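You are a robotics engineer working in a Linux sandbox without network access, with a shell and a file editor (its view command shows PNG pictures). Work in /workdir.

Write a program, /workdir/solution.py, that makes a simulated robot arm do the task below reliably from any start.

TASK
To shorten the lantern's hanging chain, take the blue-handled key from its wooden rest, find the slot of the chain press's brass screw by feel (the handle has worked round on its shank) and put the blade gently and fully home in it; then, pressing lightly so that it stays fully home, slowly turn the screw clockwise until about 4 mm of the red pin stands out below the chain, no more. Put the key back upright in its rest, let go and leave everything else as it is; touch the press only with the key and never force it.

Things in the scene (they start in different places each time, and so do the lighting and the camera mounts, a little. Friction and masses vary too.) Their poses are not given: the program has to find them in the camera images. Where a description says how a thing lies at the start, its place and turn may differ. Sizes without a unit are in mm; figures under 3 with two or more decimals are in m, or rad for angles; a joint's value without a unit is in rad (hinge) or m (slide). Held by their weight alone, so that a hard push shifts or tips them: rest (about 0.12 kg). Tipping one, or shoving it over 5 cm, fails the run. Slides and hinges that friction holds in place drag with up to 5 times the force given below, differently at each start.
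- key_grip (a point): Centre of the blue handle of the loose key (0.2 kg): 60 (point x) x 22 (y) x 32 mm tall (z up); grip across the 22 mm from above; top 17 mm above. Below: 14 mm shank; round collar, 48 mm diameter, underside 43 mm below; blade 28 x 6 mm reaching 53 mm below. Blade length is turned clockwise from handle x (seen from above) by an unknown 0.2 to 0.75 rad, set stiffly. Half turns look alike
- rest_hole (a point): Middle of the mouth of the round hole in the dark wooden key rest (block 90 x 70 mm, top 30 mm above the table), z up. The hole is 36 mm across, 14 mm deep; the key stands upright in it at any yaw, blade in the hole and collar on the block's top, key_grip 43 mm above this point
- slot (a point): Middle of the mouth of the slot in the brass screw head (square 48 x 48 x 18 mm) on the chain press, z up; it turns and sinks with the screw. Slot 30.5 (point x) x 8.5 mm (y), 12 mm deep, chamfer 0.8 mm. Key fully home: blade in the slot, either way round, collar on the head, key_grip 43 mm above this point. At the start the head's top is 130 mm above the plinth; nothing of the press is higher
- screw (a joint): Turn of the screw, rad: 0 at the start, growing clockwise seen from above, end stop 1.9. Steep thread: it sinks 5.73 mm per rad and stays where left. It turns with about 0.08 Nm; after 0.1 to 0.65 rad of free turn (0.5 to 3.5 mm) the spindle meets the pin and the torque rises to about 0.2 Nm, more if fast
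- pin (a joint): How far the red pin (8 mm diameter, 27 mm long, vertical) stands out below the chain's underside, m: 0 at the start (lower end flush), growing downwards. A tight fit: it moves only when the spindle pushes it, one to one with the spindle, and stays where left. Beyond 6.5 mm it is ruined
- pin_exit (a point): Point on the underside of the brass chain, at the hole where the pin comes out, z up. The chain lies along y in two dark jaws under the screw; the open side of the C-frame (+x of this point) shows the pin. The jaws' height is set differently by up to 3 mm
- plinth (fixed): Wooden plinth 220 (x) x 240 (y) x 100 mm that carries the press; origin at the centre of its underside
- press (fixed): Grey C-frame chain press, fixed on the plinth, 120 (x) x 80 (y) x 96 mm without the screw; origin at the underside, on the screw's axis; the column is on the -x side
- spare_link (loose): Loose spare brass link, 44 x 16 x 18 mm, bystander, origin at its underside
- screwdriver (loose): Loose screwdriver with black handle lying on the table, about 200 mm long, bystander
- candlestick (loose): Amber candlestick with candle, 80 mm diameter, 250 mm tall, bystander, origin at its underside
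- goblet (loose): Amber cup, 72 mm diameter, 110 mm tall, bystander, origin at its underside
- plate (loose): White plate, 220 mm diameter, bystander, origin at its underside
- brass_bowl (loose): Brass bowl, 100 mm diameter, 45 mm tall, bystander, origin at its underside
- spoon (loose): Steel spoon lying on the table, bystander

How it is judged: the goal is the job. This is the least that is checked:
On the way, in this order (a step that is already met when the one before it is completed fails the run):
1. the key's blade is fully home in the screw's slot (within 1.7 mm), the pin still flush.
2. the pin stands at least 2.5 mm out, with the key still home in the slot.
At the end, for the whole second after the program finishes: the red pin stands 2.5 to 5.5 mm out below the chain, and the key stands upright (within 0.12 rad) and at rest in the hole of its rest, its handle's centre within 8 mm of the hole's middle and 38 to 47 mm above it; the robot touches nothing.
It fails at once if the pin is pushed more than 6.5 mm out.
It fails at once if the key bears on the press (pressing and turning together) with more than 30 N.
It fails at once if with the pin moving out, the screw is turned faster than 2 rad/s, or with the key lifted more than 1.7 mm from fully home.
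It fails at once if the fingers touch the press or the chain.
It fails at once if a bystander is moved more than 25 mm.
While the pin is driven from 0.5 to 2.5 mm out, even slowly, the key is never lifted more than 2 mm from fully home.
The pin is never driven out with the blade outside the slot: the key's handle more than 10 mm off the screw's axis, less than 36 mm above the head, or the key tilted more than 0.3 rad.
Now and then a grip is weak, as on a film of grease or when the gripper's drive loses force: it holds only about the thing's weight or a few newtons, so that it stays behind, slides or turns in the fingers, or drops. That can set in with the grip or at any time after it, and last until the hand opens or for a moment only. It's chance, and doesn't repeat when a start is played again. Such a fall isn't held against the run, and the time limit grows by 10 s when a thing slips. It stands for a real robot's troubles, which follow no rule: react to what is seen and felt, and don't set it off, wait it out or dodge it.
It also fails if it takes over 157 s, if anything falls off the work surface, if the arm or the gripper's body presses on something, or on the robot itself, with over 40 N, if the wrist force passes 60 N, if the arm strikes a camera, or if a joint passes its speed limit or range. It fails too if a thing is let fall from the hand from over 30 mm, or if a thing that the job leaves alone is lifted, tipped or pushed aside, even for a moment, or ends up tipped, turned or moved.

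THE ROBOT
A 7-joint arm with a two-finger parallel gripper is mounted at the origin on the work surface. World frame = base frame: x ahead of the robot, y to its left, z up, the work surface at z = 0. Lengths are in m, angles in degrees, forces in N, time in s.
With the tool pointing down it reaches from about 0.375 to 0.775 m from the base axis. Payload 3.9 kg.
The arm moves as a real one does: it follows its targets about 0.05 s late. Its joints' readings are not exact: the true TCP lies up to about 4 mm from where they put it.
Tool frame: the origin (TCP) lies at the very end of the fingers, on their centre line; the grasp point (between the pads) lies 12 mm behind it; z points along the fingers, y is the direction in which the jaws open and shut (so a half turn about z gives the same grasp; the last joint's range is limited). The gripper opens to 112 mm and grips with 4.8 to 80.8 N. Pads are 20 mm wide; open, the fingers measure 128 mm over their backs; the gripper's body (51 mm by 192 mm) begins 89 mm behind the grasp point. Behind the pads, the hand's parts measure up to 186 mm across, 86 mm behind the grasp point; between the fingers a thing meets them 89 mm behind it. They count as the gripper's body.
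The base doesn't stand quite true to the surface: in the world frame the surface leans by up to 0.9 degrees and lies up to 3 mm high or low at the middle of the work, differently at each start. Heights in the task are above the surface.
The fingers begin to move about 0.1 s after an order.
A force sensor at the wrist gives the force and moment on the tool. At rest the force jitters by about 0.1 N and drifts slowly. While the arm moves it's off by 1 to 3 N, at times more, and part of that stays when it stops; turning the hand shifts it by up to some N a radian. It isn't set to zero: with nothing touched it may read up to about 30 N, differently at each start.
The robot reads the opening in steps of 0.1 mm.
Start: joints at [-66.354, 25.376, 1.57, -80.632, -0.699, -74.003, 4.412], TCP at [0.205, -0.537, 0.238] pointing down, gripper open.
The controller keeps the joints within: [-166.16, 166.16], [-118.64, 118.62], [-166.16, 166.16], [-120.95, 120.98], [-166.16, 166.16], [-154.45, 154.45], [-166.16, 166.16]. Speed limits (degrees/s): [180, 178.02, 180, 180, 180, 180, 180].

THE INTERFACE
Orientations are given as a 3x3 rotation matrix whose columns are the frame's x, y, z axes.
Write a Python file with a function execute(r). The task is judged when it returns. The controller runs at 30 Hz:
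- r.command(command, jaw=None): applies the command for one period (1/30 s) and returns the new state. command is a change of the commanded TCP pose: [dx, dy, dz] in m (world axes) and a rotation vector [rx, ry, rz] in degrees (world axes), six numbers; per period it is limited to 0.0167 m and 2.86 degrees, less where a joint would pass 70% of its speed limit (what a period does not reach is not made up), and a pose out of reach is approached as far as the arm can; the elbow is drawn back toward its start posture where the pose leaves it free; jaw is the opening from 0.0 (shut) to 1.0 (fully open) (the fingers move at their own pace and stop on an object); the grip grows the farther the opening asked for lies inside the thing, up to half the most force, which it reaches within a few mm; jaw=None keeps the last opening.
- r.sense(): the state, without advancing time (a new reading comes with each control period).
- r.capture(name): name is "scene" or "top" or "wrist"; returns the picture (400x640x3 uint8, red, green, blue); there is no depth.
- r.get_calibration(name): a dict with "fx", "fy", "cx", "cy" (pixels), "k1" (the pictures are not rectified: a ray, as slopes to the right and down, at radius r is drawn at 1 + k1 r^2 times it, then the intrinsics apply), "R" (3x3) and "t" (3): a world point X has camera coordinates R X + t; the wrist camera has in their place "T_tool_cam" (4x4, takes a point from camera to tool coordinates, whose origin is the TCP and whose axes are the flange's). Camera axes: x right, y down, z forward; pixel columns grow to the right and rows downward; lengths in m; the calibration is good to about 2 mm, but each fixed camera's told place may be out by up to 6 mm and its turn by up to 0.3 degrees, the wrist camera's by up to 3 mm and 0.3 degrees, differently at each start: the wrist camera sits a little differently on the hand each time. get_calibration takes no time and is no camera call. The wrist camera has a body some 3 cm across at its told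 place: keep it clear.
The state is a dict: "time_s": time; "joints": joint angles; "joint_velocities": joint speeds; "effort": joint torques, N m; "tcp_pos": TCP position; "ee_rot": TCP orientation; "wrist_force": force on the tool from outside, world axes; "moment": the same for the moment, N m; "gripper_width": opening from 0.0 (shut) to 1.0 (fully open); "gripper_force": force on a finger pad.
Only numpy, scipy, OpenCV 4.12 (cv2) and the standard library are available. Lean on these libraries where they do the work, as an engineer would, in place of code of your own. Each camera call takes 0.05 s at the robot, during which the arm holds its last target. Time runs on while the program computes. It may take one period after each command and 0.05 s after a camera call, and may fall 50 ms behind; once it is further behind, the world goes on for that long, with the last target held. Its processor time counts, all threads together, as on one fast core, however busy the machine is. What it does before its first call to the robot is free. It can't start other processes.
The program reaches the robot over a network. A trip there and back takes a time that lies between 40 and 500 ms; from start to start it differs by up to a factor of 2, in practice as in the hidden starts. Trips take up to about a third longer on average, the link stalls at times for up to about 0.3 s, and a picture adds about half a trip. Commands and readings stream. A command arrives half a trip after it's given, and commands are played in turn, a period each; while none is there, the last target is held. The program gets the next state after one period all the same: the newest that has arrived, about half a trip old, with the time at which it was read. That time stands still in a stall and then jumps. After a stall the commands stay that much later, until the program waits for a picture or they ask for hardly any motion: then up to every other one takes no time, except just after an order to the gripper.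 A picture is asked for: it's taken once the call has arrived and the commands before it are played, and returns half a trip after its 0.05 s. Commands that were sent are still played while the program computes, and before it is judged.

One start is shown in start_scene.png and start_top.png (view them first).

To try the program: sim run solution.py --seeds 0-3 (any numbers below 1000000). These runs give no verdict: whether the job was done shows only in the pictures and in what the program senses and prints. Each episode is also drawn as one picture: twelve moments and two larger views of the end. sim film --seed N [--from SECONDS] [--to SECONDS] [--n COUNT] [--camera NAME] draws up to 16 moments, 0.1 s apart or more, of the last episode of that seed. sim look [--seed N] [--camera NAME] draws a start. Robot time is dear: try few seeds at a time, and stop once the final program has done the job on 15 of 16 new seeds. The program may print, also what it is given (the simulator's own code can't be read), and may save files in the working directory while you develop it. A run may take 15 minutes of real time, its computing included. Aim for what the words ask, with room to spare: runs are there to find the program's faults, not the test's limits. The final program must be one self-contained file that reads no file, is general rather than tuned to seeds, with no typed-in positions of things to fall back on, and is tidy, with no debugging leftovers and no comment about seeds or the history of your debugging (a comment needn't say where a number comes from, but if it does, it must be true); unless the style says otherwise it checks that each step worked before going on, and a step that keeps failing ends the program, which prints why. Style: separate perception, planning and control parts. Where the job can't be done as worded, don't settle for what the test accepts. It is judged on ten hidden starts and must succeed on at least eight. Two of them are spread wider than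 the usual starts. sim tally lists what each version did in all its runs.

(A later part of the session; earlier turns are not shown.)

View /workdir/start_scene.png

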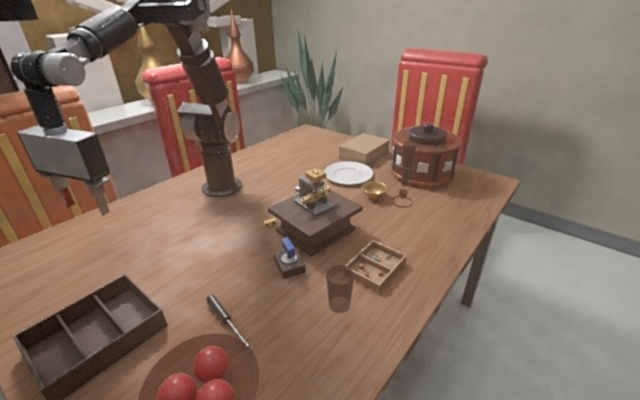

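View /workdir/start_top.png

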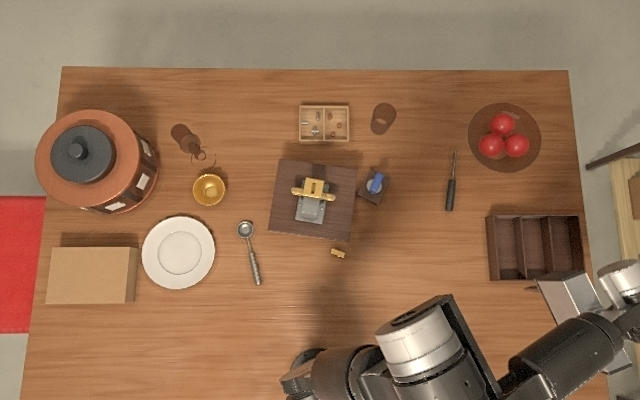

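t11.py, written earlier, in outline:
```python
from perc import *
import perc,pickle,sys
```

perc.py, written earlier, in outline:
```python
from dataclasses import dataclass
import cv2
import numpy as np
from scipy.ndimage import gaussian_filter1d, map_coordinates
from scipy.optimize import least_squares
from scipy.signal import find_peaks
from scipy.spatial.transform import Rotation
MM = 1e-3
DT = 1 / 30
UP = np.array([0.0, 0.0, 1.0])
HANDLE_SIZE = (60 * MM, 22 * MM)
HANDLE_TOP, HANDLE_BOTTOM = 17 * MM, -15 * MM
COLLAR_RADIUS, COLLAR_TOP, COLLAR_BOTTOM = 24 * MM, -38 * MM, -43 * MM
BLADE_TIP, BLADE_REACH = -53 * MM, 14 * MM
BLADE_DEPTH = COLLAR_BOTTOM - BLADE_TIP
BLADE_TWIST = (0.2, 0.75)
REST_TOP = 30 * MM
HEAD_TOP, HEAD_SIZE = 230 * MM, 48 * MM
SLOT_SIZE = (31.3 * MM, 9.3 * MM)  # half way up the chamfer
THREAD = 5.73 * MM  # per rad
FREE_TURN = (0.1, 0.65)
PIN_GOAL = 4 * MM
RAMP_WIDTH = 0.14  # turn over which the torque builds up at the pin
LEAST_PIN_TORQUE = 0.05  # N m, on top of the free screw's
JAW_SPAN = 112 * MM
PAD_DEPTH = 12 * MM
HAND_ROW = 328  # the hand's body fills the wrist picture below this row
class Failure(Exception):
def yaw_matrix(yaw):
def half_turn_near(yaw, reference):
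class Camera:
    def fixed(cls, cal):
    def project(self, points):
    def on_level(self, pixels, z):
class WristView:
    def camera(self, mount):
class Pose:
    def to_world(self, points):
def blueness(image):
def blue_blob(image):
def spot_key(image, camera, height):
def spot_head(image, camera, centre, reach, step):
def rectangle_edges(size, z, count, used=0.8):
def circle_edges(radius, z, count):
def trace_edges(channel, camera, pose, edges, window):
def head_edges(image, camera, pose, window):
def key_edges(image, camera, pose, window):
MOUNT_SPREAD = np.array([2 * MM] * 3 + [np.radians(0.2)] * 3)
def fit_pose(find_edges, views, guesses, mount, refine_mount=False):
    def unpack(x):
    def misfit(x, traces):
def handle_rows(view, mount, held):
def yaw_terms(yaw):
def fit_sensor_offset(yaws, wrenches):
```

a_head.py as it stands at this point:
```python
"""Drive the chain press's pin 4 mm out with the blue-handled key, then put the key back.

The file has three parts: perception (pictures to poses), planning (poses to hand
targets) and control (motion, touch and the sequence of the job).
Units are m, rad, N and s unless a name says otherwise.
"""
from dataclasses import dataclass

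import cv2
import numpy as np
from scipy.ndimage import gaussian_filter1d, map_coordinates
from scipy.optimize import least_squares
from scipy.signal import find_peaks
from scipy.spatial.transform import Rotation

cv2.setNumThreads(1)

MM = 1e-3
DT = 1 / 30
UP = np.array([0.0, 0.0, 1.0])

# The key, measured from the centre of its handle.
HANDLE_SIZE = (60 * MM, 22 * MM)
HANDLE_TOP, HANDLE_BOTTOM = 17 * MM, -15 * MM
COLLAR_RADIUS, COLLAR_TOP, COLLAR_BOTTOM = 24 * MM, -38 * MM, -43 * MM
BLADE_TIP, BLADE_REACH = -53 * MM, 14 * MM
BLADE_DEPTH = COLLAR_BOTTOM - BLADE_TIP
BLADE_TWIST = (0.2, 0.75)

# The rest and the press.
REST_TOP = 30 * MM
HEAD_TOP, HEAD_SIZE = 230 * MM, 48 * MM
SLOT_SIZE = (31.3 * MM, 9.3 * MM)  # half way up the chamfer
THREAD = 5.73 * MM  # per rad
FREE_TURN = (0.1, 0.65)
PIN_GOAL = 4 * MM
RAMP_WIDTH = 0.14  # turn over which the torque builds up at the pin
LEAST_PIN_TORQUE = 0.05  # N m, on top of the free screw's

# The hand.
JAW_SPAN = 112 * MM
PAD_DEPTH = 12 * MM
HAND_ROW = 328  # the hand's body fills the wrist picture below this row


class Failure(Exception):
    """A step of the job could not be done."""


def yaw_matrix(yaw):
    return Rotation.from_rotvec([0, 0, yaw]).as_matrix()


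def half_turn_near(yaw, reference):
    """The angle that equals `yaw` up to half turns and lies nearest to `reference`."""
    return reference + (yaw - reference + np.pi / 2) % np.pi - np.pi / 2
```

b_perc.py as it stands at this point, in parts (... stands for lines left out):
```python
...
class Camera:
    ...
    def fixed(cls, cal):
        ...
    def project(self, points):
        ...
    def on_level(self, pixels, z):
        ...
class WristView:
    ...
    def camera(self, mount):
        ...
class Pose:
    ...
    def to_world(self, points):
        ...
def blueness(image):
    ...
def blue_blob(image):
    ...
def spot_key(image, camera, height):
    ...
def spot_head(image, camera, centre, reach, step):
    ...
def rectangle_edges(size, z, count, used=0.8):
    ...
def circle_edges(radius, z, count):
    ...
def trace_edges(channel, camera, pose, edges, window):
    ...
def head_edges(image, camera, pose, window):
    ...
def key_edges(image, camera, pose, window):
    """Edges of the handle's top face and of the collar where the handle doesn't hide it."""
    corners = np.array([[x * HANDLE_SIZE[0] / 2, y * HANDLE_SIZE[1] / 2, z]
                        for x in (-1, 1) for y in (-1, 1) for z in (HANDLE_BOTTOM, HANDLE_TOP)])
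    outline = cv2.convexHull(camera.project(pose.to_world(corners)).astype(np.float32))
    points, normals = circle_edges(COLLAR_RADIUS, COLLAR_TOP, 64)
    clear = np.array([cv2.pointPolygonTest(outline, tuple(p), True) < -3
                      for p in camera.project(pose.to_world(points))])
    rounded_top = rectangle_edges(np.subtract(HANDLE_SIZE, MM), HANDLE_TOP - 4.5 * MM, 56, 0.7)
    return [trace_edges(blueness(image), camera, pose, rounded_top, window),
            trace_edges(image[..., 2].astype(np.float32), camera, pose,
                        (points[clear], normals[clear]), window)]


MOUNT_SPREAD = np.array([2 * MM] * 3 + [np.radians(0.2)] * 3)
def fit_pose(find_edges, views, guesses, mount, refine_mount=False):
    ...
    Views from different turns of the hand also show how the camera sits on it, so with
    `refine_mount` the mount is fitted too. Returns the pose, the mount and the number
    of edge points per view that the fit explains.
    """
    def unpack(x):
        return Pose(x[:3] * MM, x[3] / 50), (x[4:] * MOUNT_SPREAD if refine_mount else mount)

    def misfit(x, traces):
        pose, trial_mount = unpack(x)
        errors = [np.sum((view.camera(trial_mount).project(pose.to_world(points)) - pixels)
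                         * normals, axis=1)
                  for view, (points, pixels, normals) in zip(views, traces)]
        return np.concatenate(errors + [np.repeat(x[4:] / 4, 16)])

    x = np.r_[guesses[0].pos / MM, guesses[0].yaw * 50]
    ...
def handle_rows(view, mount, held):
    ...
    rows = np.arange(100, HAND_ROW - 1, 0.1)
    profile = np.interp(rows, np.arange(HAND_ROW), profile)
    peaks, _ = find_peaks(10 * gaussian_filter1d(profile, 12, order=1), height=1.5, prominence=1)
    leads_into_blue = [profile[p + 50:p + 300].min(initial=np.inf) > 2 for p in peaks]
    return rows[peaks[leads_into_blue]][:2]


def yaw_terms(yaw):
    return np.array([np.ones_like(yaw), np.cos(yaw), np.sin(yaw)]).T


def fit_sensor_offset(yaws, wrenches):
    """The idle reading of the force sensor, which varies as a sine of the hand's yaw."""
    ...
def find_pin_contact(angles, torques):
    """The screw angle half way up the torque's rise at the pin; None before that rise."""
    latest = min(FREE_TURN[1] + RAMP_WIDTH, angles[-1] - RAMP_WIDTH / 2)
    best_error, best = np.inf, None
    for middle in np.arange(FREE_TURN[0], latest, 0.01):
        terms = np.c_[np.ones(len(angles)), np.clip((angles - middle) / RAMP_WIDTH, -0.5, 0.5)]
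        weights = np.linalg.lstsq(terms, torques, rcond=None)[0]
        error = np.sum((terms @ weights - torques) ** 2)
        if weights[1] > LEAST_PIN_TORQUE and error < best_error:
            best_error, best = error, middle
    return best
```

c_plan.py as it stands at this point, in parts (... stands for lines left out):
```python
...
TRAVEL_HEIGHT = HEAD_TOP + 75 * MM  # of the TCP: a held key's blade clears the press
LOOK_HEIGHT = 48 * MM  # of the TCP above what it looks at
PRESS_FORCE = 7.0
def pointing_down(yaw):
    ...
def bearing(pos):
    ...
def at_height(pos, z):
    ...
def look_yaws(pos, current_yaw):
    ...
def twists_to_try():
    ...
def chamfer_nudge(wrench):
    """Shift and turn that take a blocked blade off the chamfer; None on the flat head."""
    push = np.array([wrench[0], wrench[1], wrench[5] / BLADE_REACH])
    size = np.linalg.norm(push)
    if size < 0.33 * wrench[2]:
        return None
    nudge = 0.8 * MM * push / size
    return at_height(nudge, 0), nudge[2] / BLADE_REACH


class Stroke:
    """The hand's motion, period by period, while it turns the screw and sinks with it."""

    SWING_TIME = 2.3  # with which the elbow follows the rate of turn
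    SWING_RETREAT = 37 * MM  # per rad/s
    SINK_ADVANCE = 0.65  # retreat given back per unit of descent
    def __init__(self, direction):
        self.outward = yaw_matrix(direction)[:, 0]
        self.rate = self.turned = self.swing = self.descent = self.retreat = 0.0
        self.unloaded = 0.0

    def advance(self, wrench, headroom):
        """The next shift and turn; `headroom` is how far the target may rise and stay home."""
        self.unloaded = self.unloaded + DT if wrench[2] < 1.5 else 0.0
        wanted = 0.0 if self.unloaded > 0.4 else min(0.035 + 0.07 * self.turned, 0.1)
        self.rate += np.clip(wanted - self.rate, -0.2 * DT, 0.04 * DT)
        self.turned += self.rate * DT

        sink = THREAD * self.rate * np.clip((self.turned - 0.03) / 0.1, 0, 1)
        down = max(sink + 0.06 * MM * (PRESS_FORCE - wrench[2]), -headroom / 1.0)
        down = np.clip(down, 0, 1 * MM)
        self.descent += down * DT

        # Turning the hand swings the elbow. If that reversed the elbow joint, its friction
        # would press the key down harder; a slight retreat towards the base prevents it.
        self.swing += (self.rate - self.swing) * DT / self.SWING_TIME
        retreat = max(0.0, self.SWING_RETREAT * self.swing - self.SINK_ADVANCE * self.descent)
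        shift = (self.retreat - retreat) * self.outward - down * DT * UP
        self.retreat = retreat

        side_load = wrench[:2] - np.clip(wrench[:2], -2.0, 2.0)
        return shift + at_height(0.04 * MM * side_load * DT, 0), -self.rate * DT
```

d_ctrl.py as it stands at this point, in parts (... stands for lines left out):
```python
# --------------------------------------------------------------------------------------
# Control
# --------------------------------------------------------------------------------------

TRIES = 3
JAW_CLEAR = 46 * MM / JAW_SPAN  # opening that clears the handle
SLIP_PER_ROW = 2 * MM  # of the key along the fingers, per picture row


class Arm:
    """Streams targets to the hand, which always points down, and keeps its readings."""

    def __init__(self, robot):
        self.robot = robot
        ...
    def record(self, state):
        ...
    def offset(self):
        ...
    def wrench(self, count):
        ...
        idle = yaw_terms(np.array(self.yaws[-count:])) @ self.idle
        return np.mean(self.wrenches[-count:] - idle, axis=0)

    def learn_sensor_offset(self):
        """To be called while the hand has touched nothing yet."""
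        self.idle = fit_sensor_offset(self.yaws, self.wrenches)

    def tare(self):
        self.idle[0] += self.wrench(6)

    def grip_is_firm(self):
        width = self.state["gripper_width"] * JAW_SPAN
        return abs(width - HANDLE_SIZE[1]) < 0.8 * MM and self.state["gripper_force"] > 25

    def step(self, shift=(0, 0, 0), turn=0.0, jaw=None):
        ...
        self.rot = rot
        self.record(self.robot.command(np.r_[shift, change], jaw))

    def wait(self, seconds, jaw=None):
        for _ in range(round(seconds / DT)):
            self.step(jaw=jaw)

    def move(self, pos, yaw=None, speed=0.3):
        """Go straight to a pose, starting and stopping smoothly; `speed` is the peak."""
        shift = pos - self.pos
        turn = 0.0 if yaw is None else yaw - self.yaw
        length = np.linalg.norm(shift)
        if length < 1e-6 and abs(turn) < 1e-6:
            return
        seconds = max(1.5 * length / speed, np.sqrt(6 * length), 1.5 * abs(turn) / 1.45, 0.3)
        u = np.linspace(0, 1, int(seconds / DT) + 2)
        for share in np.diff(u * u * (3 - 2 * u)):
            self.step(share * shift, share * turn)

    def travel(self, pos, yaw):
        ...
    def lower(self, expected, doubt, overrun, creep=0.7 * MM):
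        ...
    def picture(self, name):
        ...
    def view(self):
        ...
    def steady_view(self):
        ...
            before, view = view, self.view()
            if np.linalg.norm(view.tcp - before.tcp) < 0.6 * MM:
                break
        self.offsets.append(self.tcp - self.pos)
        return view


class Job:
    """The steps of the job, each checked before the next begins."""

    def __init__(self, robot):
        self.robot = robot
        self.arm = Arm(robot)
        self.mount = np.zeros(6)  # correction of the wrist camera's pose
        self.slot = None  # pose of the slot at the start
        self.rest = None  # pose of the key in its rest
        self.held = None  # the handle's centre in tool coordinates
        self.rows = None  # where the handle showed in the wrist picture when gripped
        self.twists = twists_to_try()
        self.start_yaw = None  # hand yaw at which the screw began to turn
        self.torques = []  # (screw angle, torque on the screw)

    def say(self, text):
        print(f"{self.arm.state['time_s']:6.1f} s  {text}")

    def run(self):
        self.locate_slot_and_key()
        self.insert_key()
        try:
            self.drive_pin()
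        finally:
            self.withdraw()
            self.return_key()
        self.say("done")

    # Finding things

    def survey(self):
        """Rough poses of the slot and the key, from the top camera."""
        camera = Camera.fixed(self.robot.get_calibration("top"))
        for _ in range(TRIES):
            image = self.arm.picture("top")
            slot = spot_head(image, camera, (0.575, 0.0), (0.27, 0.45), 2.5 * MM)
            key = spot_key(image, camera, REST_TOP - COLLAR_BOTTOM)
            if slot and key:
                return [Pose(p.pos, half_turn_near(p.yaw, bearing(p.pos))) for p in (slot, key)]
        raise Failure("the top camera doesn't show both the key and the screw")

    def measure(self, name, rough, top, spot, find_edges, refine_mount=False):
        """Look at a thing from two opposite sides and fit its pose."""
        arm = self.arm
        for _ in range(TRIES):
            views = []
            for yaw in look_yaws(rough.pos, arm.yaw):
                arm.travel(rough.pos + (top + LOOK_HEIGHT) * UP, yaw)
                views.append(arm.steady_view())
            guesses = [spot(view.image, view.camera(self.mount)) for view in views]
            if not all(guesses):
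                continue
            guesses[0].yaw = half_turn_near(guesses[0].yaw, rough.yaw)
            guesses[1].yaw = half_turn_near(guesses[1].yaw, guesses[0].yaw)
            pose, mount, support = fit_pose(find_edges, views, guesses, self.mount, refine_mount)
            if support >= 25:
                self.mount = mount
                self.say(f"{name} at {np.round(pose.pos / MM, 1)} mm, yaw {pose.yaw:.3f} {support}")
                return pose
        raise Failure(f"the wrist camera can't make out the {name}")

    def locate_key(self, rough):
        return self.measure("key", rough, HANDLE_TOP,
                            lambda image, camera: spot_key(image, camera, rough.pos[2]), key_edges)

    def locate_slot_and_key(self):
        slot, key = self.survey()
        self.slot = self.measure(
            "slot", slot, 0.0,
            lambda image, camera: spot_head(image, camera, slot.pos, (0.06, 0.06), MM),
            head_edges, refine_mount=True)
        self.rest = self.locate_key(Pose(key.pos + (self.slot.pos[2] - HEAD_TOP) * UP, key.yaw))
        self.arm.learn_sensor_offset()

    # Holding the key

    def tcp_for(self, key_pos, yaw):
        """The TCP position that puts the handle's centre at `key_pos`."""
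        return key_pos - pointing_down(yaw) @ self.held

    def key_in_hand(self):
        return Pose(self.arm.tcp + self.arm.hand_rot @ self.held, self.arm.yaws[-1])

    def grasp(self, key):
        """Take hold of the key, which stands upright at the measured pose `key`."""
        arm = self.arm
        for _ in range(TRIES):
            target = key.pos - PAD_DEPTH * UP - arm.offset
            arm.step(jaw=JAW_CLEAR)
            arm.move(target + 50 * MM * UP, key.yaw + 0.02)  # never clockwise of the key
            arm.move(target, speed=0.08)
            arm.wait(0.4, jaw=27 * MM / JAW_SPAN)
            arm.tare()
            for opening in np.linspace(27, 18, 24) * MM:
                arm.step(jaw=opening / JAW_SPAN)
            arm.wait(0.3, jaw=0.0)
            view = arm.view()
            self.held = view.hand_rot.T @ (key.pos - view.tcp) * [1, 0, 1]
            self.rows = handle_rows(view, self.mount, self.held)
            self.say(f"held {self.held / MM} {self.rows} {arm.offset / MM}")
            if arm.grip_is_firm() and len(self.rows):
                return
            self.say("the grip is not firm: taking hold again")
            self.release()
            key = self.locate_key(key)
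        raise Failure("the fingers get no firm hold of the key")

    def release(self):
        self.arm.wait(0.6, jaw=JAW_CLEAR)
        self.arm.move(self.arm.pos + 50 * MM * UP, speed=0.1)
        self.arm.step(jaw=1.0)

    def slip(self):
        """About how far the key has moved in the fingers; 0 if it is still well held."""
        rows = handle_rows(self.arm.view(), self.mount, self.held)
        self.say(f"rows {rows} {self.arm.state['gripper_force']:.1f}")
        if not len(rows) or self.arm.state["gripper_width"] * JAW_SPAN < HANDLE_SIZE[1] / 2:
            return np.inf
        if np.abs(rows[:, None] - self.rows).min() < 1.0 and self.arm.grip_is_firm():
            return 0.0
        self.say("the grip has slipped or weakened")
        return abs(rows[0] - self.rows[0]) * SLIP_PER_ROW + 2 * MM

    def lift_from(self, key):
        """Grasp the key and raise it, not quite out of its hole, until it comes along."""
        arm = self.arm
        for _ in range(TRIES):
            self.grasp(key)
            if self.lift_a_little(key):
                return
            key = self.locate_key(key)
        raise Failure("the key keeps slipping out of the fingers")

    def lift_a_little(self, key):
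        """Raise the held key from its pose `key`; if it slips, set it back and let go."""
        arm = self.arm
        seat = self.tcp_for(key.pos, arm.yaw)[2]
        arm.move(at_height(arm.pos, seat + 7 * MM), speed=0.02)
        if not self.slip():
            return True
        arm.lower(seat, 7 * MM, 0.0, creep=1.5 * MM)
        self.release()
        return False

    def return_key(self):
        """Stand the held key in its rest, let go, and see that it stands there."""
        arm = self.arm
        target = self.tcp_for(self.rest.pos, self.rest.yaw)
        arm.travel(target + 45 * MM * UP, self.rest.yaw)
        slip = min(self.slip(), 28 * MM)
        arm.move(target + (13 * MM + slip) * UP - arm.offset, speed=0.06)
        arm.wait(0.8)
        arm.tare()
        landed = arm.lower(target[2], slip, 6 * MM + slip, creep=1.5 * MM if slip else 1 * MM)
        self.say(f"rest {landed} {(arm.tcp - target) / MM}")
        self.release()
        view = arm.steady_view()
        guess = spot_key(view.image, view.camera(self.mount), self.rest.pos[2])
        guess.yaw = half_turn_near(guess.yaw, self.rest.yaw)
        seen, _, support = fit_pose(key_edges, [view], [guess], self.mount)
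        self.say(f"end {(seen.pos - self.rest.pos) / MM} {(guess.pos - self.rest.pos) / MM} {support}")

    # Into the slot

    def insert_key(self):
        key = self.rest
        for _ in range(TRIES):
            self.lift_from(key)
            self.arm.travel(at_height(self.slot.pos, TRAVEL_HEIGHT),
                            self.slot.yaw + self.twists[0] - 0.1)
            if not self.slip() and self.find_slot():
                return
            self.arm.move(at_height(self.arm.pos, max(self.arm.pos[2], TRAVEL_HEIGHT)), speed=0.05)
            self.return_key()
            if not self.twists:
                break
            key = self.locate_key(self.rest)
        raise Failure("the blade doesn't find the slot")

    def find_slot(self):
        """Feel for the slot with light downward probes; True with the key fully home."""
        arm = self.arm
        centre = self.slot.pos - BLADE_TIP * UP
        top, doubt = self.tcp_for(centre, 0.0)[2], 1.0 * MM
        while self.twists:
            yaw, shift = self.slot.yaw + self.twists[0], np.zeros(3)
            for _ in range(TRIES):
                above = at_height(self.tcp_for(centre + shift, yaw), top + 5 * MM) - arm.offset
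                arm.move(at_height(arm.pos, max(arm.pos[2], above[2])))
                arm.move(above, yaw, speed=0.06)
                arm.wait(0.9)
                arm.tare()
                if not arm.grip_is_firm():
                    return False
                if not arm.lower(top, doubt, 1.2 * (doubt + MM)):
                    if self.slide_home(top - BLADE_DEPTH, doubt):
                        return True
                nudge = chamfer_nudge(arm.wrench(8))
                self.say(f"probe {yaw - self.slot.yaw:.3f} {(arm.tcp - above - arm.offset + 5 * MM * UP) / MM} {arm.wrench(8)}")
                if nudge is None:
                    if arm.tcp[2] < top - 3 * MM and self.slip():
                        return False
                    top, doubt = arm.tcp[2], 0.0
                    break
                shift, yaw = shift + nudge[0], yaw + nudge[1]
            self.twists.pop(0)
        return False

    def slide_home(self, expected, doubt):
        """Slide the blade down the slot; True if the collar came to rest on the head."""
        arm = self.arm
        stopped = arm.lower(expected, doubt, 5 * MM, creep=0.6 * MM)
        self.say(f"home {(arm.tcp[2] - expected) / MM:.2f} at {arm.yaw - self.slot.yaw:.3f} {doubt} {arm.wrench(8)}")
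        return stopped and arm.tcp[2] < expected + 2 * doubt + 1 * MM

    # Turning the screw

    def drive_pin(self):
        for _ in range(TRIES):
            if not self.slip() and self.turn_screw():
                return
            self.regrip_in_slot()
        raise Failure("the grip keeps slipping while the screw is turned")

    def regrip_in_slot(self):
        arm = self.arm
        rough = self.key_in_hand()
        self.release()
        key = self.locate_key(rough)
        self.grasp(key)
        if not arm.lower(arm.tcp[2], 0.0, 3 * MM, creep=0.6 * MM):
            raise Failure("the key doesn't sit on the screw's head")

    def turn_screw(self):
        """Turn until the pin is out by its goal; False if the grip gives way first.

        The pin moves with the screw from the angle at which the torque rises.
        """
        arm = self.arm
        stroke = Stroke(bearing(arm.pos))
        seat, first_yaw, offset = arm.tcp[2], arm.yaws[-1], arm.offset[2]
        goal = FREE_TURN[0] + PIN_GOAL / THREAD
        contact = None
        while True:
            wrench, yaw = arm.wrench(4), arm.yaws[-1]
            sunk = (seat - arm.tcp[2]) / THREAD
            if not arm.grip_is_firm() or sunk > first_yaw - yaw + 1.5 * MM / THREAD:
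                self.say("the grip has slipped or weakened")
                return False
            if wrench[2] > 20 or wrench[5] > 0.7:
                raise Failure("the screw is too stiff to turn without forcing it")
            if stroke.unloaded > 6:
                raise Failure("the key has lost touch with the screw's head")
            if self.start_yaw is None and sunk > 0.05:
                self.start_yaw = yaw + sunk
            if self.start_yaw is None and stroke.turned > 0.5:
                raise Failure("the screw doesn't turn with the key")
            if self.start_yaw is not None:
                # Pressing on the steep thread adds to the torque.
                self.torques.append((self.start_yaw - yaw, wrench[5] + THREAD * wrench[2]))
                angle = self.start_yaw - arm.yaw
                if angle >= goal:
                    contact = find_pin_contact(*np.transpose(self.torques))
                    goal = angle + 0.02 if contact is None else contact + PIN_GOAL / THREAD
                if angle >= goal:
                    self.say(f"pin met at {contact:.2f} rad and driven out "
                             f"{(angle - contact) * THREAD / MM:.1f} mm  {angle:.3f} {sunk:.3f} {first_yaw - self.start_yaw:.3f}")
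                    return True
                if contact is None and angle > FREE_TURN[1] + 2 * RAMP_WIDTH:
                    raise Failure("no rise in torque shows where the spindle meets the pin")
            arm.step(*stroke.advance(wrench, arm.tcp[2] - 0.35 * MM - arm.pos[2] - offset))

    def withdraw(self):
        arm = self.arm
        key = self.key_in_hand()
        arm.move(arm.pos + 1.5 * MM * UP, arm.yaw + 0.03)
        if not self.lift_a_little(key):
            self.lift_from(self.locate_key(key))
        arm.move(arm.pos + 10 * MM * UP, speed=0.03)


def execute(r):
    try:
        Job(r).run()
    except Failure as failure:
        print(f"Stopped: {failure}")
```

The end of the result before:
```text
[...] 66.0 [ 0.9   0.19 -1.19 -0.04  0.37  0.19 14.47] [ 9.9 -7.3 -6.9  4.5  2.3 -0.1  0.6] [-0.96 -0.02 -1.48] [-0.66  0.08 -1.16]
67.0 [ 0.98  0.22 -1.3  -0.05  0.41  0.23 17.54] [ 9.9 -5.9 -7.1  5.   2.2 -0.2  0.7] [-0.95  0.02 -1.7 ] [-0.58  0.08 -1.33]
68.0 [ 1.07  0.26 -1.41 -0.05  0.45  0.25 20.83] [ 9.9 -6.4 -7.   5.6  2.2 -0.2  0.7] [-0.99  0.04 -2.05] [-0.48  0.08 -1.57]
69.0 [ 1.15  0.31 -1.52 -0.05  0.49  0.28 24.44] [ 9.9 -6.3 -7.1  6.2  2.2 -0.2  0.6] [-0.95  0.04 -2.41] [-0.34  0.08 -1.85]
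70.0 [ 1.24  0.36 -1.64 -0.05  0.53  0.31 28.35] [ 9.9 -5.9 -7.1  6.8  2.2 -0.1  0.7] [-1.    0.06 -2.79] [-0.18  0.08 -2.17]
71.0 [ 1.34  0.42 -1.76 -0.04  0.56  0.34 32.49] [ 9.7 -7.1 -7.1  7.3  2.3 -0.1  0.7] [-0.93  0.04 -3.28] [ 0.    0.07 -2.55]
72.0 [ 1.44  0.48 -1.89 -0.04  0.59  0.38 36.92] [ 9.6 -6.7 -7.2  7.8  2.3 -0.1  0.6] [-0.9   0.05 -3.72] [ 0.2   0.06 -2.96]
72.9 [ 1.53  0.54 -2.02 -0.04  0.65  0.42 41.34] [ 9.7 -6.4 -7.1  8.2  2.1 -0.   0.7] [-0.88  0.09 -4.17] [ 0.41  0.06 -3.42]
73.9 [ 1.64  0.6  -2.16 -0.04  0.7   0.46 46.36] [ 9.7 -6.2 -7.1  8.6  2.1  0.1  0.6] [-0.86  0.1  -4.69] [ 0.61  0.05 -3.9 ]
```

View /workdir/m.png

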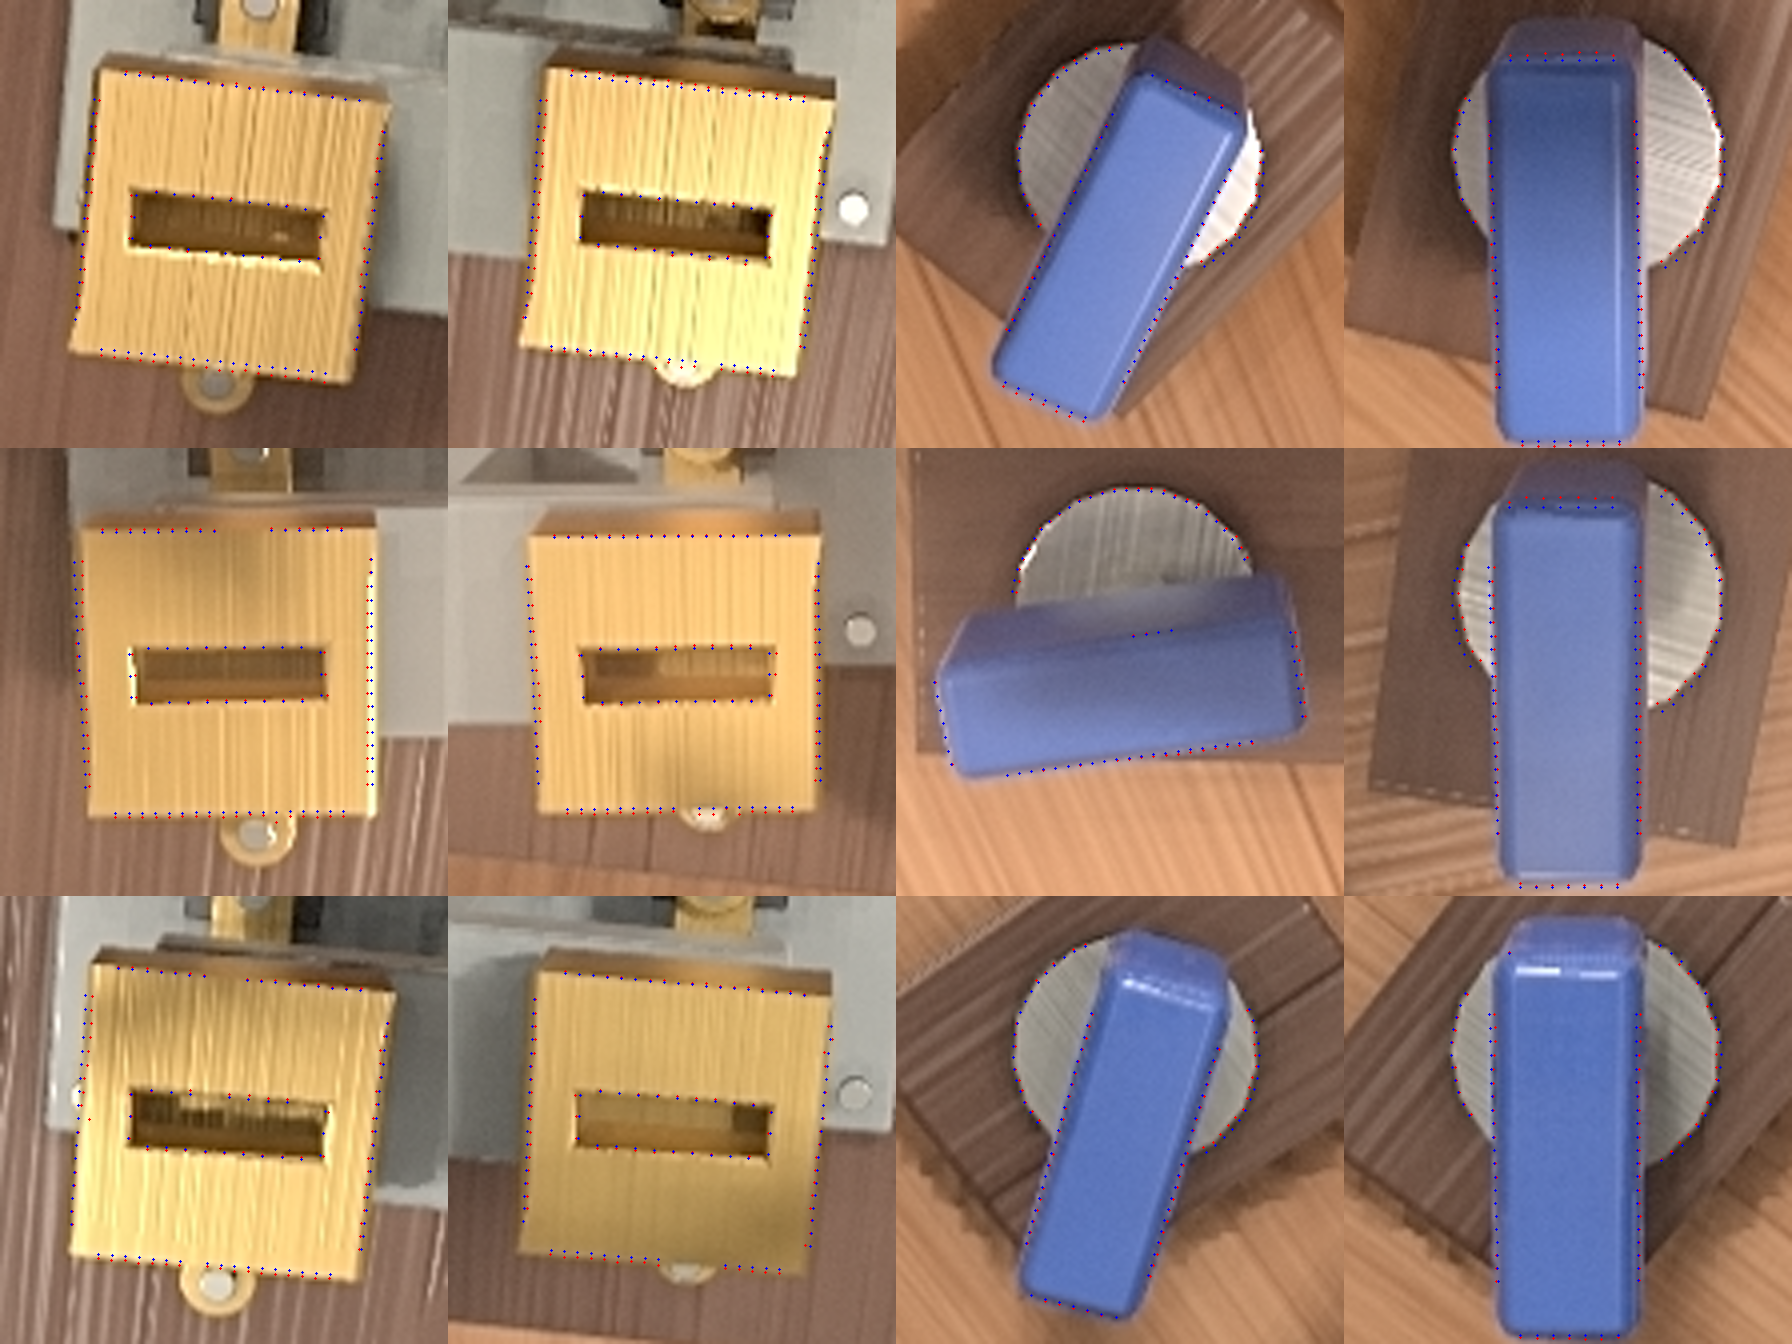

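```bash
cd /workdir; sim tally | tail -15; cat > t12.py <<'E'
from t11 import *
import perc
def mk(mode,wl):
    def tr(img,camera,pose,edges,window):
        points,normals=edges
        pixels = camera.project(pose.to_world(points))
        tangent = camera.project(pose.to_world(points + MM * np.cross(UP, normals))) - pixels
        normal = tangent[:, ::-1] * [1, -1] / np.linalg.norm(tangent, axis=1, keepdims=True)
        offsets = np.arange(-window - 2, window + 2.01, 0.125)
        probes = pixels[:, None] + offsets[:, None] * normal[:, None]
        pr=np.stack([map_coordinates(img[...,k], [probes[..., 1], probes[..., 0]], order=1, mode="nearest") for k in range(3)],-1)
        fall=np.linalg.norm(8*gaussian_filter1d(pr,5,axis=1,order=1)*wl,axis=-1)
        peak = np.argmax(fall * (np.abs(offsets) <= window), axis=1); index = np.arange(len(points)); found = probes[index, peak]
        good = (fall[index, peak] > 6) & (np.abs(offsets[peak]) < window)
        return points[good], found[good], normal[good]
    def fe(image,camera,pose,window):
        y=cv2.cvtColor(image,cv2.COLOR_RGB2YCrCb).astype(np.float32)
        return [tr(y,camera,pose,rectangle_edges((HEAD_SIZE,)*2,0,72),window),head_edges(image,camera,pose,window)[1]]
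    return fe
for f in sys.argv[1:]:
    D=pickle.load(open(f'd/r{f}.pkl','rb')); h=Pose(*D['job']['slot']); V=steady(D,'locate_slot_and_key/measure')[:2]; m0=np.zeros(6)
    G=[spot_head(v.image,v.camera(m0),h.pos,(.06,.06),MM) for v in V]
    for g in G: g.yaw=half_turn_near(g.yaw,h.yaw)
    print(f,end=' ')
    for fe in (head_edges,mk(0,[1,1,1]),mk(0,[1,2,2]),lambda *a:head_edges(*a)[1:]):
        P,m,n=fit_pose(fe,V,G,m0,True); print(' |',((P.pos-h.pos)*1e3),'%.3f'%(P.yaw-h.yaw),n,end='')
    print()
E
python3 t12.py 11420 20243 89169 4456 19501 11871 15720 4631 11915
```

```text
version 1, p0.py: 1 runs, on seeds 0; peak wrist force 0 N, highest fall 0 mm, largest shift of a thing to be left alone 0 mm
version 2, p1.py: 2 runs, on seeds 0-1; peak wrist force 3 N, highest fall 0 mm, largest shift of a thing to be left alone 0 mm
version 3, p2.py: 2 runs, on seeds 0-1; peak wrist force 26 N, highest fall 0 mm, largest shift of a thing to be left alone 0 mm
version 4, dev.py: 2 runs, on seeds 0-1; peak wrist force 26 N, highest fall 0 mm, largest shift of a thing to be left alone 0 mm
version 5, dev2.py: 1 runs, on seeds 1; peak wrist force 19 N, highest fall 0 mm, largest shift of a thing to be left alone 0 mm
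version 6, dev.py: 2 runs, on seeds 0-1; peak wrist force 10 N, highest fall 0 mm, largest shift of a thing to be left alone 0 mm
version 7, dev2.py: 2 runs, on seeds 0,17; peak wrist force 4 N, highest fall 0 mm, largest shift of a thing to be left alone 0 mm
version 8, dev2.py: 2 runs, on seeds 0,17; peak wrist force 13 N, highest fall 0 mm, largest shift of a thing to be left alone 0 mm
version 9, dev2.py: 3 runs, on seeds 0,17,21; peak wrist force 12 N, highest fall 0 mm, largest shift of a thing to be left alone 0 mm
version 10, dev.py: 6 runs, on seeds 100-105; peak wrist force 20 N, highest fall 0 mm, largest shift of a thing to be left alone 0 mm
The program as it stands hasn't run.
11420  | [-0.   -0.   -0.03] -0.000 53.5 | [ 0.08 -0.01 -0.11] -0.001 56.5 | [ 0.08 -0.02 -0.09] -0.001 57.0 | [0.01 0.12 1.67] 0.021 24.0
20243  | [-0.01  0.01  0.25] 0.001 51.0 | [ 0.18 -0.01 -1.18] -0.001 54.5 | [ 0.1   0.   -1.41] -0.004 48.0 | [-0.05  0.17  1.38] 0.013 23.0
89169  | [-0.01  0.    0.01] -0.000 48.0 | [0.05 0.   0.71] 0.012 52.5 | [0.01 0.02 0.98] 0.011 53.5 | [0.17 0.13 4.01] 0.033 24.0
4456  | [0.01 0.   0.06] -0.000 68.0 | [ 0.16  0.09 -1.26] -0.003 63.0 | [ 0.15  0.09 -1.26] -0.002 68.0 | [0.06 0.01 0.72] 0.012 24.0
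19501  | [-0.01  0.01  0.03] 0.000 49.5 | [0.19 0.04 1.62] 0.000 69.0 | [0.18 0.04 1.86] -0.001 72.0 | [-0.18 -0.09  2.66] 0.014 23.5
11871  | [0.01 0.01 0.03] -0.000 41.0 | [-0.06  0.01 -0.85] 0.001 43.5 | [-0.05  0.04 -0.52] 0.000 43.0 | [0.34 0.03 4.04] 0.014 23.0
15720  | [-0.    0.01  0.01] 0.000 49.0 | [-0.38 -0.08  0.49] -0.002 69.5 | [-0.39 -0.08  0.56] -0.002 70.5 | [-0.2   0.11  3.42] 0.015 23.5
4631  | [ 0.01 -0.   -0.01] 0.000 62.5 | [ 0.02  0.01 -0.51] 0.001 63.0 | [ 0.02  0.   -0.52] 0.001 63.5 | [-0.11 -0.11  4.14] 0.014 23.5
11915  | [-0.   -0.   -0.03] 0.000 66.0 | [-0.09 -0.07 -0.39] 0.007 65.5 | [-0.08 -0.07 -0.24] 0.006 69.0 | [-0.14  0.01  3.  ] 0.026 23.5
```

```bash
cd /workdir; python3 - <<'E'
s=open('a_head.py').read()
s=s.replace("24 * MM, -38 * MM, -43 * MM","24 * MM, -37.5 * MM, -43 * MM").replace("BLADE_TWIST = (0.2, 0.75)\n","BLADE_TWIST = (0.2, 0.75)\nKEY_WEIGHT = 0.2 * 9.81\n")
open('a_head.py','w').write(s)

s=open('b_perc.py').read()
s=s.replace('HANDLE_TOP - 4.5 * MM','HANDLE_TOP - 3.3 * MM')
s=s.replace('''    latest = min(FREE_TURN[1] + RAMP_WIDTH, angles[-1] - RAMP_WIDTH / 2)
''','''    earliest = FREE_TURN[0] + RAMP_WIDTH / 2
    latest = min(FREE_TURN[1] + RAMP_WIDTH, angles[-1] - RAMP_WIDTH / 2)
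''').replace("np.arange(FREE_TURN[0], latest","np.arange(earliest, latest")
s=s.replace('''def yaw_terms''','''def row_shift(rows, before):
    """How far the handle's near end has moved down the picture; 0 if it hasn't moved."""
    shifts = rows[:, None] - before
    if np.abs(shifts).min() < 1.0:
        return 0.0
    return shifts.flat[np.abs(shifts).argmin()] if len(rows) != len(before) else shifts[0, 0]


def yaw_terms''')
s=s.replace('''    def misfit(x, traces):
        pose, trial_mount''','''    def misfit(x, traces):
        """Edge errors in pixels, then a weak pull towards the told mount."""
        pose, trial_mount''')
open('b_perc.py','w').write(s)

s=open('c_plan.py').read()
s=s.replace("37 * MM","48 * MM").replace("SINK_ADVANCE = 0.65","SINK_ADVANCE = 0.58").replace("min(0.035 + 0.07 * self.turned, 0.1)","min(0.03 + 0.07 * self.turned, 0.11)")
s=s.replace('''        down = max(sink + 0.06 * MM * (PRESS_FORCE - wrench[2]), -headroom / 1.0)
        down = np.clip(down, 0, 1 * MM)
''','''        down = sink + max(0.06 * MM * (PRESS_FORCE - wrench[2]), -0.7 * headroom)
        down = np.clip(down, 0, 1 * MM)
''').replace("-2.0, 2.0)","-3.5, 3.5)")
s=s.replace('''        """The next shift and turn; `headroom` is how far the target may rise and stay home."""
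''','''        """The next shift and turn; `headroom` is how far the target lies below the key's seat.

        The turn pauses while the key doesn't press on the head, and the hand never rises.
        """
''').replace("        self.unloaded = 0.0\n","        self.unloaded = 0.0  # time since the key last pressed on the head\n",1)
open('c_plan.py','w').write(s)

s=open('d_ctrl.py').read()
s=s.replace("SLIP_PER_ROW = 2 * MM  # of the key along the fingers, per picture row\n","""JAW_LOOSE = 30 * MM / JAW_SPAN  # opening that frees the key but keeps it from toppling
SLIP_PER_ROW = 2 * MM  # slip along the fingers that shifts the handle by one picture row
CREEP_PER_ROW = 0.45 * MM  # the same for a slip along the handle
""")
s=s.replace('''    def tare(self):
        self.idle[0] += self.wrench(6)
''','''    def tare(self, load=0.0):
        """Zero the sensor, as it will read once a further weight `load` hangs in the hand."""
        self.idle[0] += self.wrench(6) - np.r_[load * UP, 0, 0, 0]
''')
s=s.replace('''    def move(self''','''    def close_gently(self):
        for opening in np.linspace(27, 18, 24) * MM:
            self.step(jaw=opening / JAW_SPAN)
        self.wait(0.3, jaw=0.0)

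    def move(self''')
s=s[:s.index('class Job:')]+'''class Job:
    """The steps of the job, each checked before the next begins."""

    def __init__(self, robot):
        self.robot = robot
        self.arm = Arm(robot)
        self.mount = np.zeros(6)  # correction of the wrist camera's pose
        self.slot = None  # pose of the slot at the start
        self.rest = None  # pose of the key in its rest
        self.held = None  # the handle's centre in tool coordinates
        self.rows = None  # where the handle showed in the wrist picture when gripped
        self.start_yaw = None  # hand yaw at which the screw began to turn
        self.torques = []  # (screw angle, torque on the screw)

    def say(self, text):
        print(f"{self.arm.state['time_s']:6.1f} s  {text}")

    def run(self):
        self.locate_slot_and_key()
        self.fetch_key()
        trouble = None
        try:
            self.find_slot()
            self.drive_pin()
        except Jam as jam:
            self.say(f"{jam}: putting the key back")
            trouble = jam
        self.put_key_back()
        if trouble:
            raise trouble
        self.say("done")

    # Finding things

    def survey(self):
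        """Rough poses of the slot and the key, from the top camera."""
        camera = Camera.fixed(self.robot.get_calibration("top"))
        for _ in range(TRIES):
            image = self.arm.picture("top")
            slot = spot_head(image, camera, (0.575, 0.0), (0.27, 0.45), 2.5 * MM)
            key = spot_key(image, camera, REST_TOP - COLLAR_BOTTOM)
            if slot and key:
                return [Pose(p.pos, half_turn_near(p.yaw, bearing(p.pos))) for p in (slot, key)]
        raise Failure("the top camera doesn't show both the key and the screw")

    def measure(self, rough, top, spot, find_edges, refine_mount=False):
        """Look at a thing from two opposite sides and fit its pose; None if it isn't there.

        The thing reaches `top` above its rough pose.
        """
        arm = self.arm
        views, guesses = [], []
        for yaw in look_yaws(rough.pos, arm.yaw):
            arm.travel(rough.pos + (top + LOOK_HEIGHT) * UP, yaw)
            view = arm.steady_view()
            guess = spot(view.image, view.camera(self.mount))
            if guess is None or np.linalg.norm(guess.pos - rough.pos) > 40 * MM:
                return None
            guess.yaw = half_turn_near(guess.yaw, (guesses[0] if guesses else rough).yaw)
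            views.append(view)
            guesses.append(guess)
        pose, mount, support = fit_pose(find_edges, views, guesses, self.mount, refine_mount)
        if support < 25:
            return None
        self.mount = mount
        return pose

    def measure_slot(self, rough):
        def spot(image, camera):
            return spot_head(image, camera, rough.pos, (60 * MM, 60 * MM), MM)
        return self.measure(rough, 0.0, spot, head_edges, refine_mount=True)

    def measure_key(self, rough):
        def spot(image, camera):
            return spot_key(image, camera, rough.pos[2])
        return self.measure(rough, HANDLE_TOP, spot, key_edges)

    def locate(self, name, measure, rough):
        for _ in range(TRIES):
            pose = measure(rough)
            if pose:
                self.say(f"{name} at {np.round(pose.pos / MM, 1)} mm, yaw {pose.yaw:.2f}")
                return pose
        raise Failure(f"the wrist camera can't make out the {name}")

    def locate_key(self, rough):
        return self.locate("key", self.measure_key, rough)

    def locate_slot_and_key(self):
        slot, key = self.survey()
        self.slot = self.locate("slot", self.measure_slot, slot)
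        self.rest = self.locate_key(Pose(key.pos + (self.slot.pos[2] - HEAD_TOP) * UP, key.yaw))
        self.arm.learn_sensor_offset()

    def key_standing_at(self, place):
        """The key's pose if it stands upright at `place`, else None."""
        self.arm.step(jaw=1.0)
        key = self.measure_key(place)
        return key if key and np.linalg.norm(key.pos - place.pos) < 6 * MM else None

    # Holding the key

    def tcp_for(self, key_pos, yaw):
        """The TCP position that puts the handle's centre at `key_pos`."""
        return key_pos - pointing_down(yaw) @ self.held

    def key_in_hand(self):
        return Pose(self.arm.tcp + self.arm.hand_rot @ self.held, self.arm.yaws[-1])

    def grasp(self, key):
        """Take hold of the key, which stands upright at the measured pose `key`."""
        arm = self.arm
        for _ in range(TRIES):
            target = key.pos - PAD_DEPTH * UP - arm.offset
            arm.step(jaw=JAW_CLEAR)
            arm.move(target + 50 * MM * UP, key.yaw + 0.02)  # closing mustn't turn the screw
            arm.move(target, speed=0.08)
            arm.wait(0.5, jaw=JAW_LOOSE)
            arm.tare(KEY_WEIGHT)
            arm.close_gently()
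            view = arm.view()
            self.held = view.hand_rot.T @ (key.pos - view.tcp) * [1, 0, 1]
            self.rows = handle_rows(view, self.mount, self.held)
            if arm.grip_is_firm() and len(self.rows):
                return
            self.say("the grip is not firm: taking hold again")
            self.release()
            key = self.locate_key(key)
        raise Failure("the fingers get no firm hold of the key")

    def release(self):
        self.arm.wait(0.6, jaw=JAW_CLEAR)
        self.arm.move(self.arm.pos + 50 * MM * UP, speed=0.1)
        self.arm.step(jaw=1.0)

    def slip(self):
        """About how far the key has slid in the fingers: 0 if well held, inf if gone."""
        rows = handle_rows(self.arm.view(), self.mount, self.held)
        if self.arm.state["gripper_width"] * JAW_SPAN < HANDLE_SIZE[1] / 2:
            self.say("the key has dropped out of the fingers")
            return np.inf
        shift = row_shift(rows, self.rows) if len(rows) else np.inf
        if shift == 0 and self.arm.grip_is_firm():
            return 0.0
        self.say("the grip has slipped or weakened")
        return min(abs(shift) * SLIP_PER_ROW + 2 * MM, 28 * MM)

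    def lift_a_little(self, key):
        """Raise the held key, not quite out of its hole; if it slips, set it back and let go."""
        arm = self.arm
        seat = self.tcp_for(key.pos, arm.yaw)[2]
        arm.move(at_height(arm.pos, seat + 7 * MM), speed=0.02)
        if not self.slip():
            return True
        arm.lower(seat, 7 * MM, 0.0, creep=2 * MM)
        self.release()
        return False

    def pick_up(self, key):
        for _ in range(TRIES):
            self.grasp(key)
            if self.lift_a_little(key):
                return
            key = self.locate_key(key)
        raise Failure("the key keeps slipping out of the fingers")

    def fetch_key(self):
        """Bring the key from its rest to above the screw."""
        key = self.rest
        for _ in range(TRIES):
            self.pick_up(key)
            self.arm.travel(at_height(self.slot.pos, TRAVEL_HEIGHT), self.slot.yaw + 0.15)
            if self.slip() < np.inf:
                return
            key = self.key_standing_at(self.rest)
            if key is None:
                raise Failure("the key has fallen over, and it can only be grasped upright")
        raise Failure("the key keeps dropping out of the fingers")

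    # Into the slot

    def find_slot(self):
        """Feel for the slot with light downward probes, and leave the key fully home in it.

        The hand only turns while the blade is clear of the head, so the screw stays put.
        """
        arm = self.arm
        centre = self.slot.pos - BLADE_TIP * UP
        top, doubt = self.tcp_for(centre, 0.0)[2], 1.2 * MM  # TCP height, blade on the head
        slip, regrips = self.slip(), 0
        for twist in twists_to_try():
            yaw, shift = self.slot.yaw + twist, np.zeros(3)
            for _ in range(TRIES):
                self.hover(at_height(self.tcp_for(centre + shift, yaw), top + slip), yaw)
                if not slip:
                    entered = not arm.lower(top, doubt, 1.2 * (doubt + MM))
                    if entered and self.slide_home(top - BLADE_DEPTH, doubt):
                        return
                    nudge = chamfer_nudge(arm.wrench(8))
                    if abs(arm.tcp[2] - top) > doubt + 0.9 * MM or not arm.grip_is_firm():
                        slip = self.slip()
                if slip:
                    regrips += 1
                    if slip == np.inf or regrips > TRIES:
                        raise Failure("the fingers can't keep hold of the key over the press")
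                    if self.regrip_on_head(top, slip):
                        return
                    slip = 0.0
                elif nudge:
                    self.say("the blade is on the slot's chamfer")
                    shift, yaw = shift + nudge[0], yaw + nudge[1]
                else:
                    self.say(f"no slot at a twist of {twist:.2f}")
                    top, doubt = arm.tcp[2], 0.0
                    break
        raise Jam("the blade doesn't find the slot")

    def hover(self, contact, yaw):
        """Settle just above the TCP position `contact`, and zero the force sensor there."""
        arm = self.arm
        above = contact + 5 * MM * UP - arm.offset
        arm.move(at_height(arm.pos, max(arm.pos[2], above[2])))
        arm.move(above, yaw, speed=0.06)
        arm.wait(0.9)
        arm.tare()

    def slide_home(self, expected, doubt):
        """Slide the blade down the slot; True if the collar came to rest on the head."""
        arm = self.arm
        stopped = arm.lower(expected, doubt, 5 * MM, creep=0.6 * MM)
        if not stopped or arm.tcp[2] > expected + 1.5 * doubt + 1 * MM:
            return False
        self.say(f"key home at a twist of {arm.yaw - self.slot.yaw:.2f}")
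        return True

    def regrip_on_head(self, top, slip):
        """Stand the key on the head and grip it anew; True if it sank into the slot."""
        arm = self.arm
        arm.lower(top, slip, 1 * MM, creep=1.5 * MM)
        arm.wait(0.5, jaw=JAW_LOOSE)
        arm.move(at_height(arm.pos, top - arm.offset[2]), speed=0.02)
        arm.wait(0.5)
        arm.close_gently()
        rows = handle_rows(arm.view(), self.mount, self.held)
        if not len(rows) or arm.state["gripper_width"] * JAW_SPAN < HANDLE_SIZE[1] / 2:
            raise Failure("the key has fallen over, and it can only be grasped upright")
        shift = row_shift(rows, self.rows)
        if shift * SLIP_PER_ROW < -0.7 * BLADE_DEPTH:
            self.say("the key has sunk into the slot")
            self.held[2] += BLADE_DEPTH
            self.regrip_in_slot()
            return True
        self.held[0] -= shift * CREEP_PER_ROW
        self.rows = rows
        return False

    def regrip_in_slot(self):
        arm = self.arm
        rough = self.key_in_hand()
        self.release()
        key = self.locate_key(rough)
        lowest_on_head = self.slot.pos[2] - BLADE_TIP - BLADE_DEPTH / 2
        if key.pos[2] > lowest_on_head:
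            raise Failure("the key stands on the head and not in the slot")
        self.grasp(key)
        if not arm.lower(arm.tcp[2], 0.0, 3 * MM, creep=0.6 * MM):
            raise Failure("the key doesn't sit on the screw's head")

    # Turning the screw

    def drive_pin(self):
        for _ in range(TRIES):
            if not self.slip() and self.turn_screw():
                return
            self.regrip_in_slot()
        raise Jam("the grip keeps slipping while the screw is turned")

    def turn_screw(self):
        """Turn until the pin is out by its goal; False if the grip gives way first.

        The pin moves with the screw from the angle at which the torque rises.
        """
        arm = self.arm
        stroke = Stroke(bearing(arm.pos))
        seat, first_yaw, offset = arm.tcp[2], arm.yaws[-1], arm.offset[2]
        contact, goal = None, FREE_TURN[0] + RAMP_WIDTH / 2 + PIN_GOAL / THREAD
        while True:
            wrench, yaw = arm.wrench(4), arm.yaws[-1]
            sunk = (seat - arm.tcp[2]) / THREAD
            if not arm.grip_is_firm() or sunk > first_yaw - yaw + 1.2 * MM / THREAD:
                self.say("the grip has slipped or weakened")
                return False
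            if wrench[2] > 22 or wrench[5] > 0.5:
                raise Jam("the screw is too stiff to turn without forcing it")
            if stroke.unloaded > 6:
                raise Jam("the key has lost touch with the screw's head")
            if self.start_yaw is None and sunk > 0.05:
                self.start_yaw = yaw + sunk
            if self.start_yaw is None and stroke.turned > 0.5:
                raise Jam("the screw doesn't turn with the key")
            if self.start_yaw is not None:
                # Pressing on the steep thread adds to the torque.
                self.torques.append((self.start_yaw - yaw, wrench[5] + THREAD * wrench[2]))
                angle = self.start_yaw - arm.yaw
                if angle >= goal:
                    contact = find_pin_contact(*np.transpose(self.torques))
                    goal = angle + 0.02 if contact is None else contact + PIN_GOAL / THREAD
                if angle >= goal:
                    self.say(f"pin met after {contact:.2f} rad, now out by "
                             f"{(angle - contact) * THREAD / MM:.1f} mm")
                    return True
                if contact is None and angle > FREE_TURN[1] + 2 * RAMP_WIDTH:
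                    raise Jam("no rise in torque shows where the spindle meets the pin")
            arm.step(*stroke.advance(wrench, arm.tcp[2] - 0.35 * MM - arm.pos[2] - offset))

    # Back to the rest

    def put_key_back(self):
        arm = self.arm
        on_press = self.key_in_hand()
        arm.move(arm.pos + 2 * MM * UP, arm.yaw + 0.03)  # takes the load off the slot's walls
        if not self.lift_a_little(on_press):
            self.pick_up(self.locate_key(on_press))
        for _ in range(TRIES):
            arm.move(arm.pos + 10 * MM * UP, speed=0.03)
            arm.travel(self.tcp_for(self.rest.pos, self.rest.yaw) + 45 * MM * UP, self.rest.yaw)
            slip = self.slip()
            if slip < np.inf:
                self.stand_in_rest(slip)
            if self.key_seen_in_rest() or self.key_standing_at(self.rest):
                return
            key = self.key_standing_at(on_press)
            if key is None:
                break
            self.pick_up(key)
        raise Failure("the key doesn't stand in its rest")

    def stand_in_rest(self, slip):
        """Lower the held key into the rest's hole, feeling for it if the rim is in the way."""
        arm = self.arm
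        along = yaw_matrix(self.rest.yaw)[:, 0]
        for shift in (0.0, 4 * MM, -4 * MM):
            seat = self.tcp_for(self.rest.pos + shift * along, self.rest.yaw)
            self.hover(seat + (BLADE_DEPTH + slip - 2 * MM) * UP, self.rest.yaw)
            arm.lower(seat[2], slip, 6 * MM, creep=2 * MM if slip else 1 * MM)
            if slip or arm.tcp[2] < seat[2] + BLADE_DEPTH / 2:
                slip = 0.0
            if arm.tcp[2] < seat[2] + BLADE_DEPTH / 2:
                break
        self.release()

    def key_seen_in_rest(self):
        """Whether one look shows the key just as it stood at the start."""
        self.arm.step(jaw=1.0)
        key, _, support = fit_pose(key_edges, [self.arm.steady_view()], [self.rest], self.mount)
        return support >= 40 and np.linalg.norm(key.pos - self.rest.pos) < 5 * MM


def execute(r):
    try:
        Job(r).run()
    except Failure as failure:
        print(f"Stopped: {failure}")
'''
s=s.replace('''            if slip or arm.tcp[2] < seat[2] + BLADE_DEPTH / 2:
                slip = 0.0
            if arm.tcp[2] < seat[2] + BLADE_DEPTH / 2:
                break
''','''            if arm.tcp[2] < seat[2] + BLADE_DEPTH / 2 + slip or not slip and self.slip():
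                break
''')
open('d_ctrl.py','w').write(s)
s=open('a_head.py').read()
s=s.replace('''def yaw_matrix''','''class Jam(Failure):
    """A failure at the press with the key still in hand, so that it can be put back."""


def yaw_matrix''')
open('a_head.py','w').write(s)
E
grep -n "slip and self.slip" d_ctrl.py
```

```text
470:            if arm.tcp[2] < seat[2] + BLADE_DEPTH / 2 + slip or not slip and self.slip():
```

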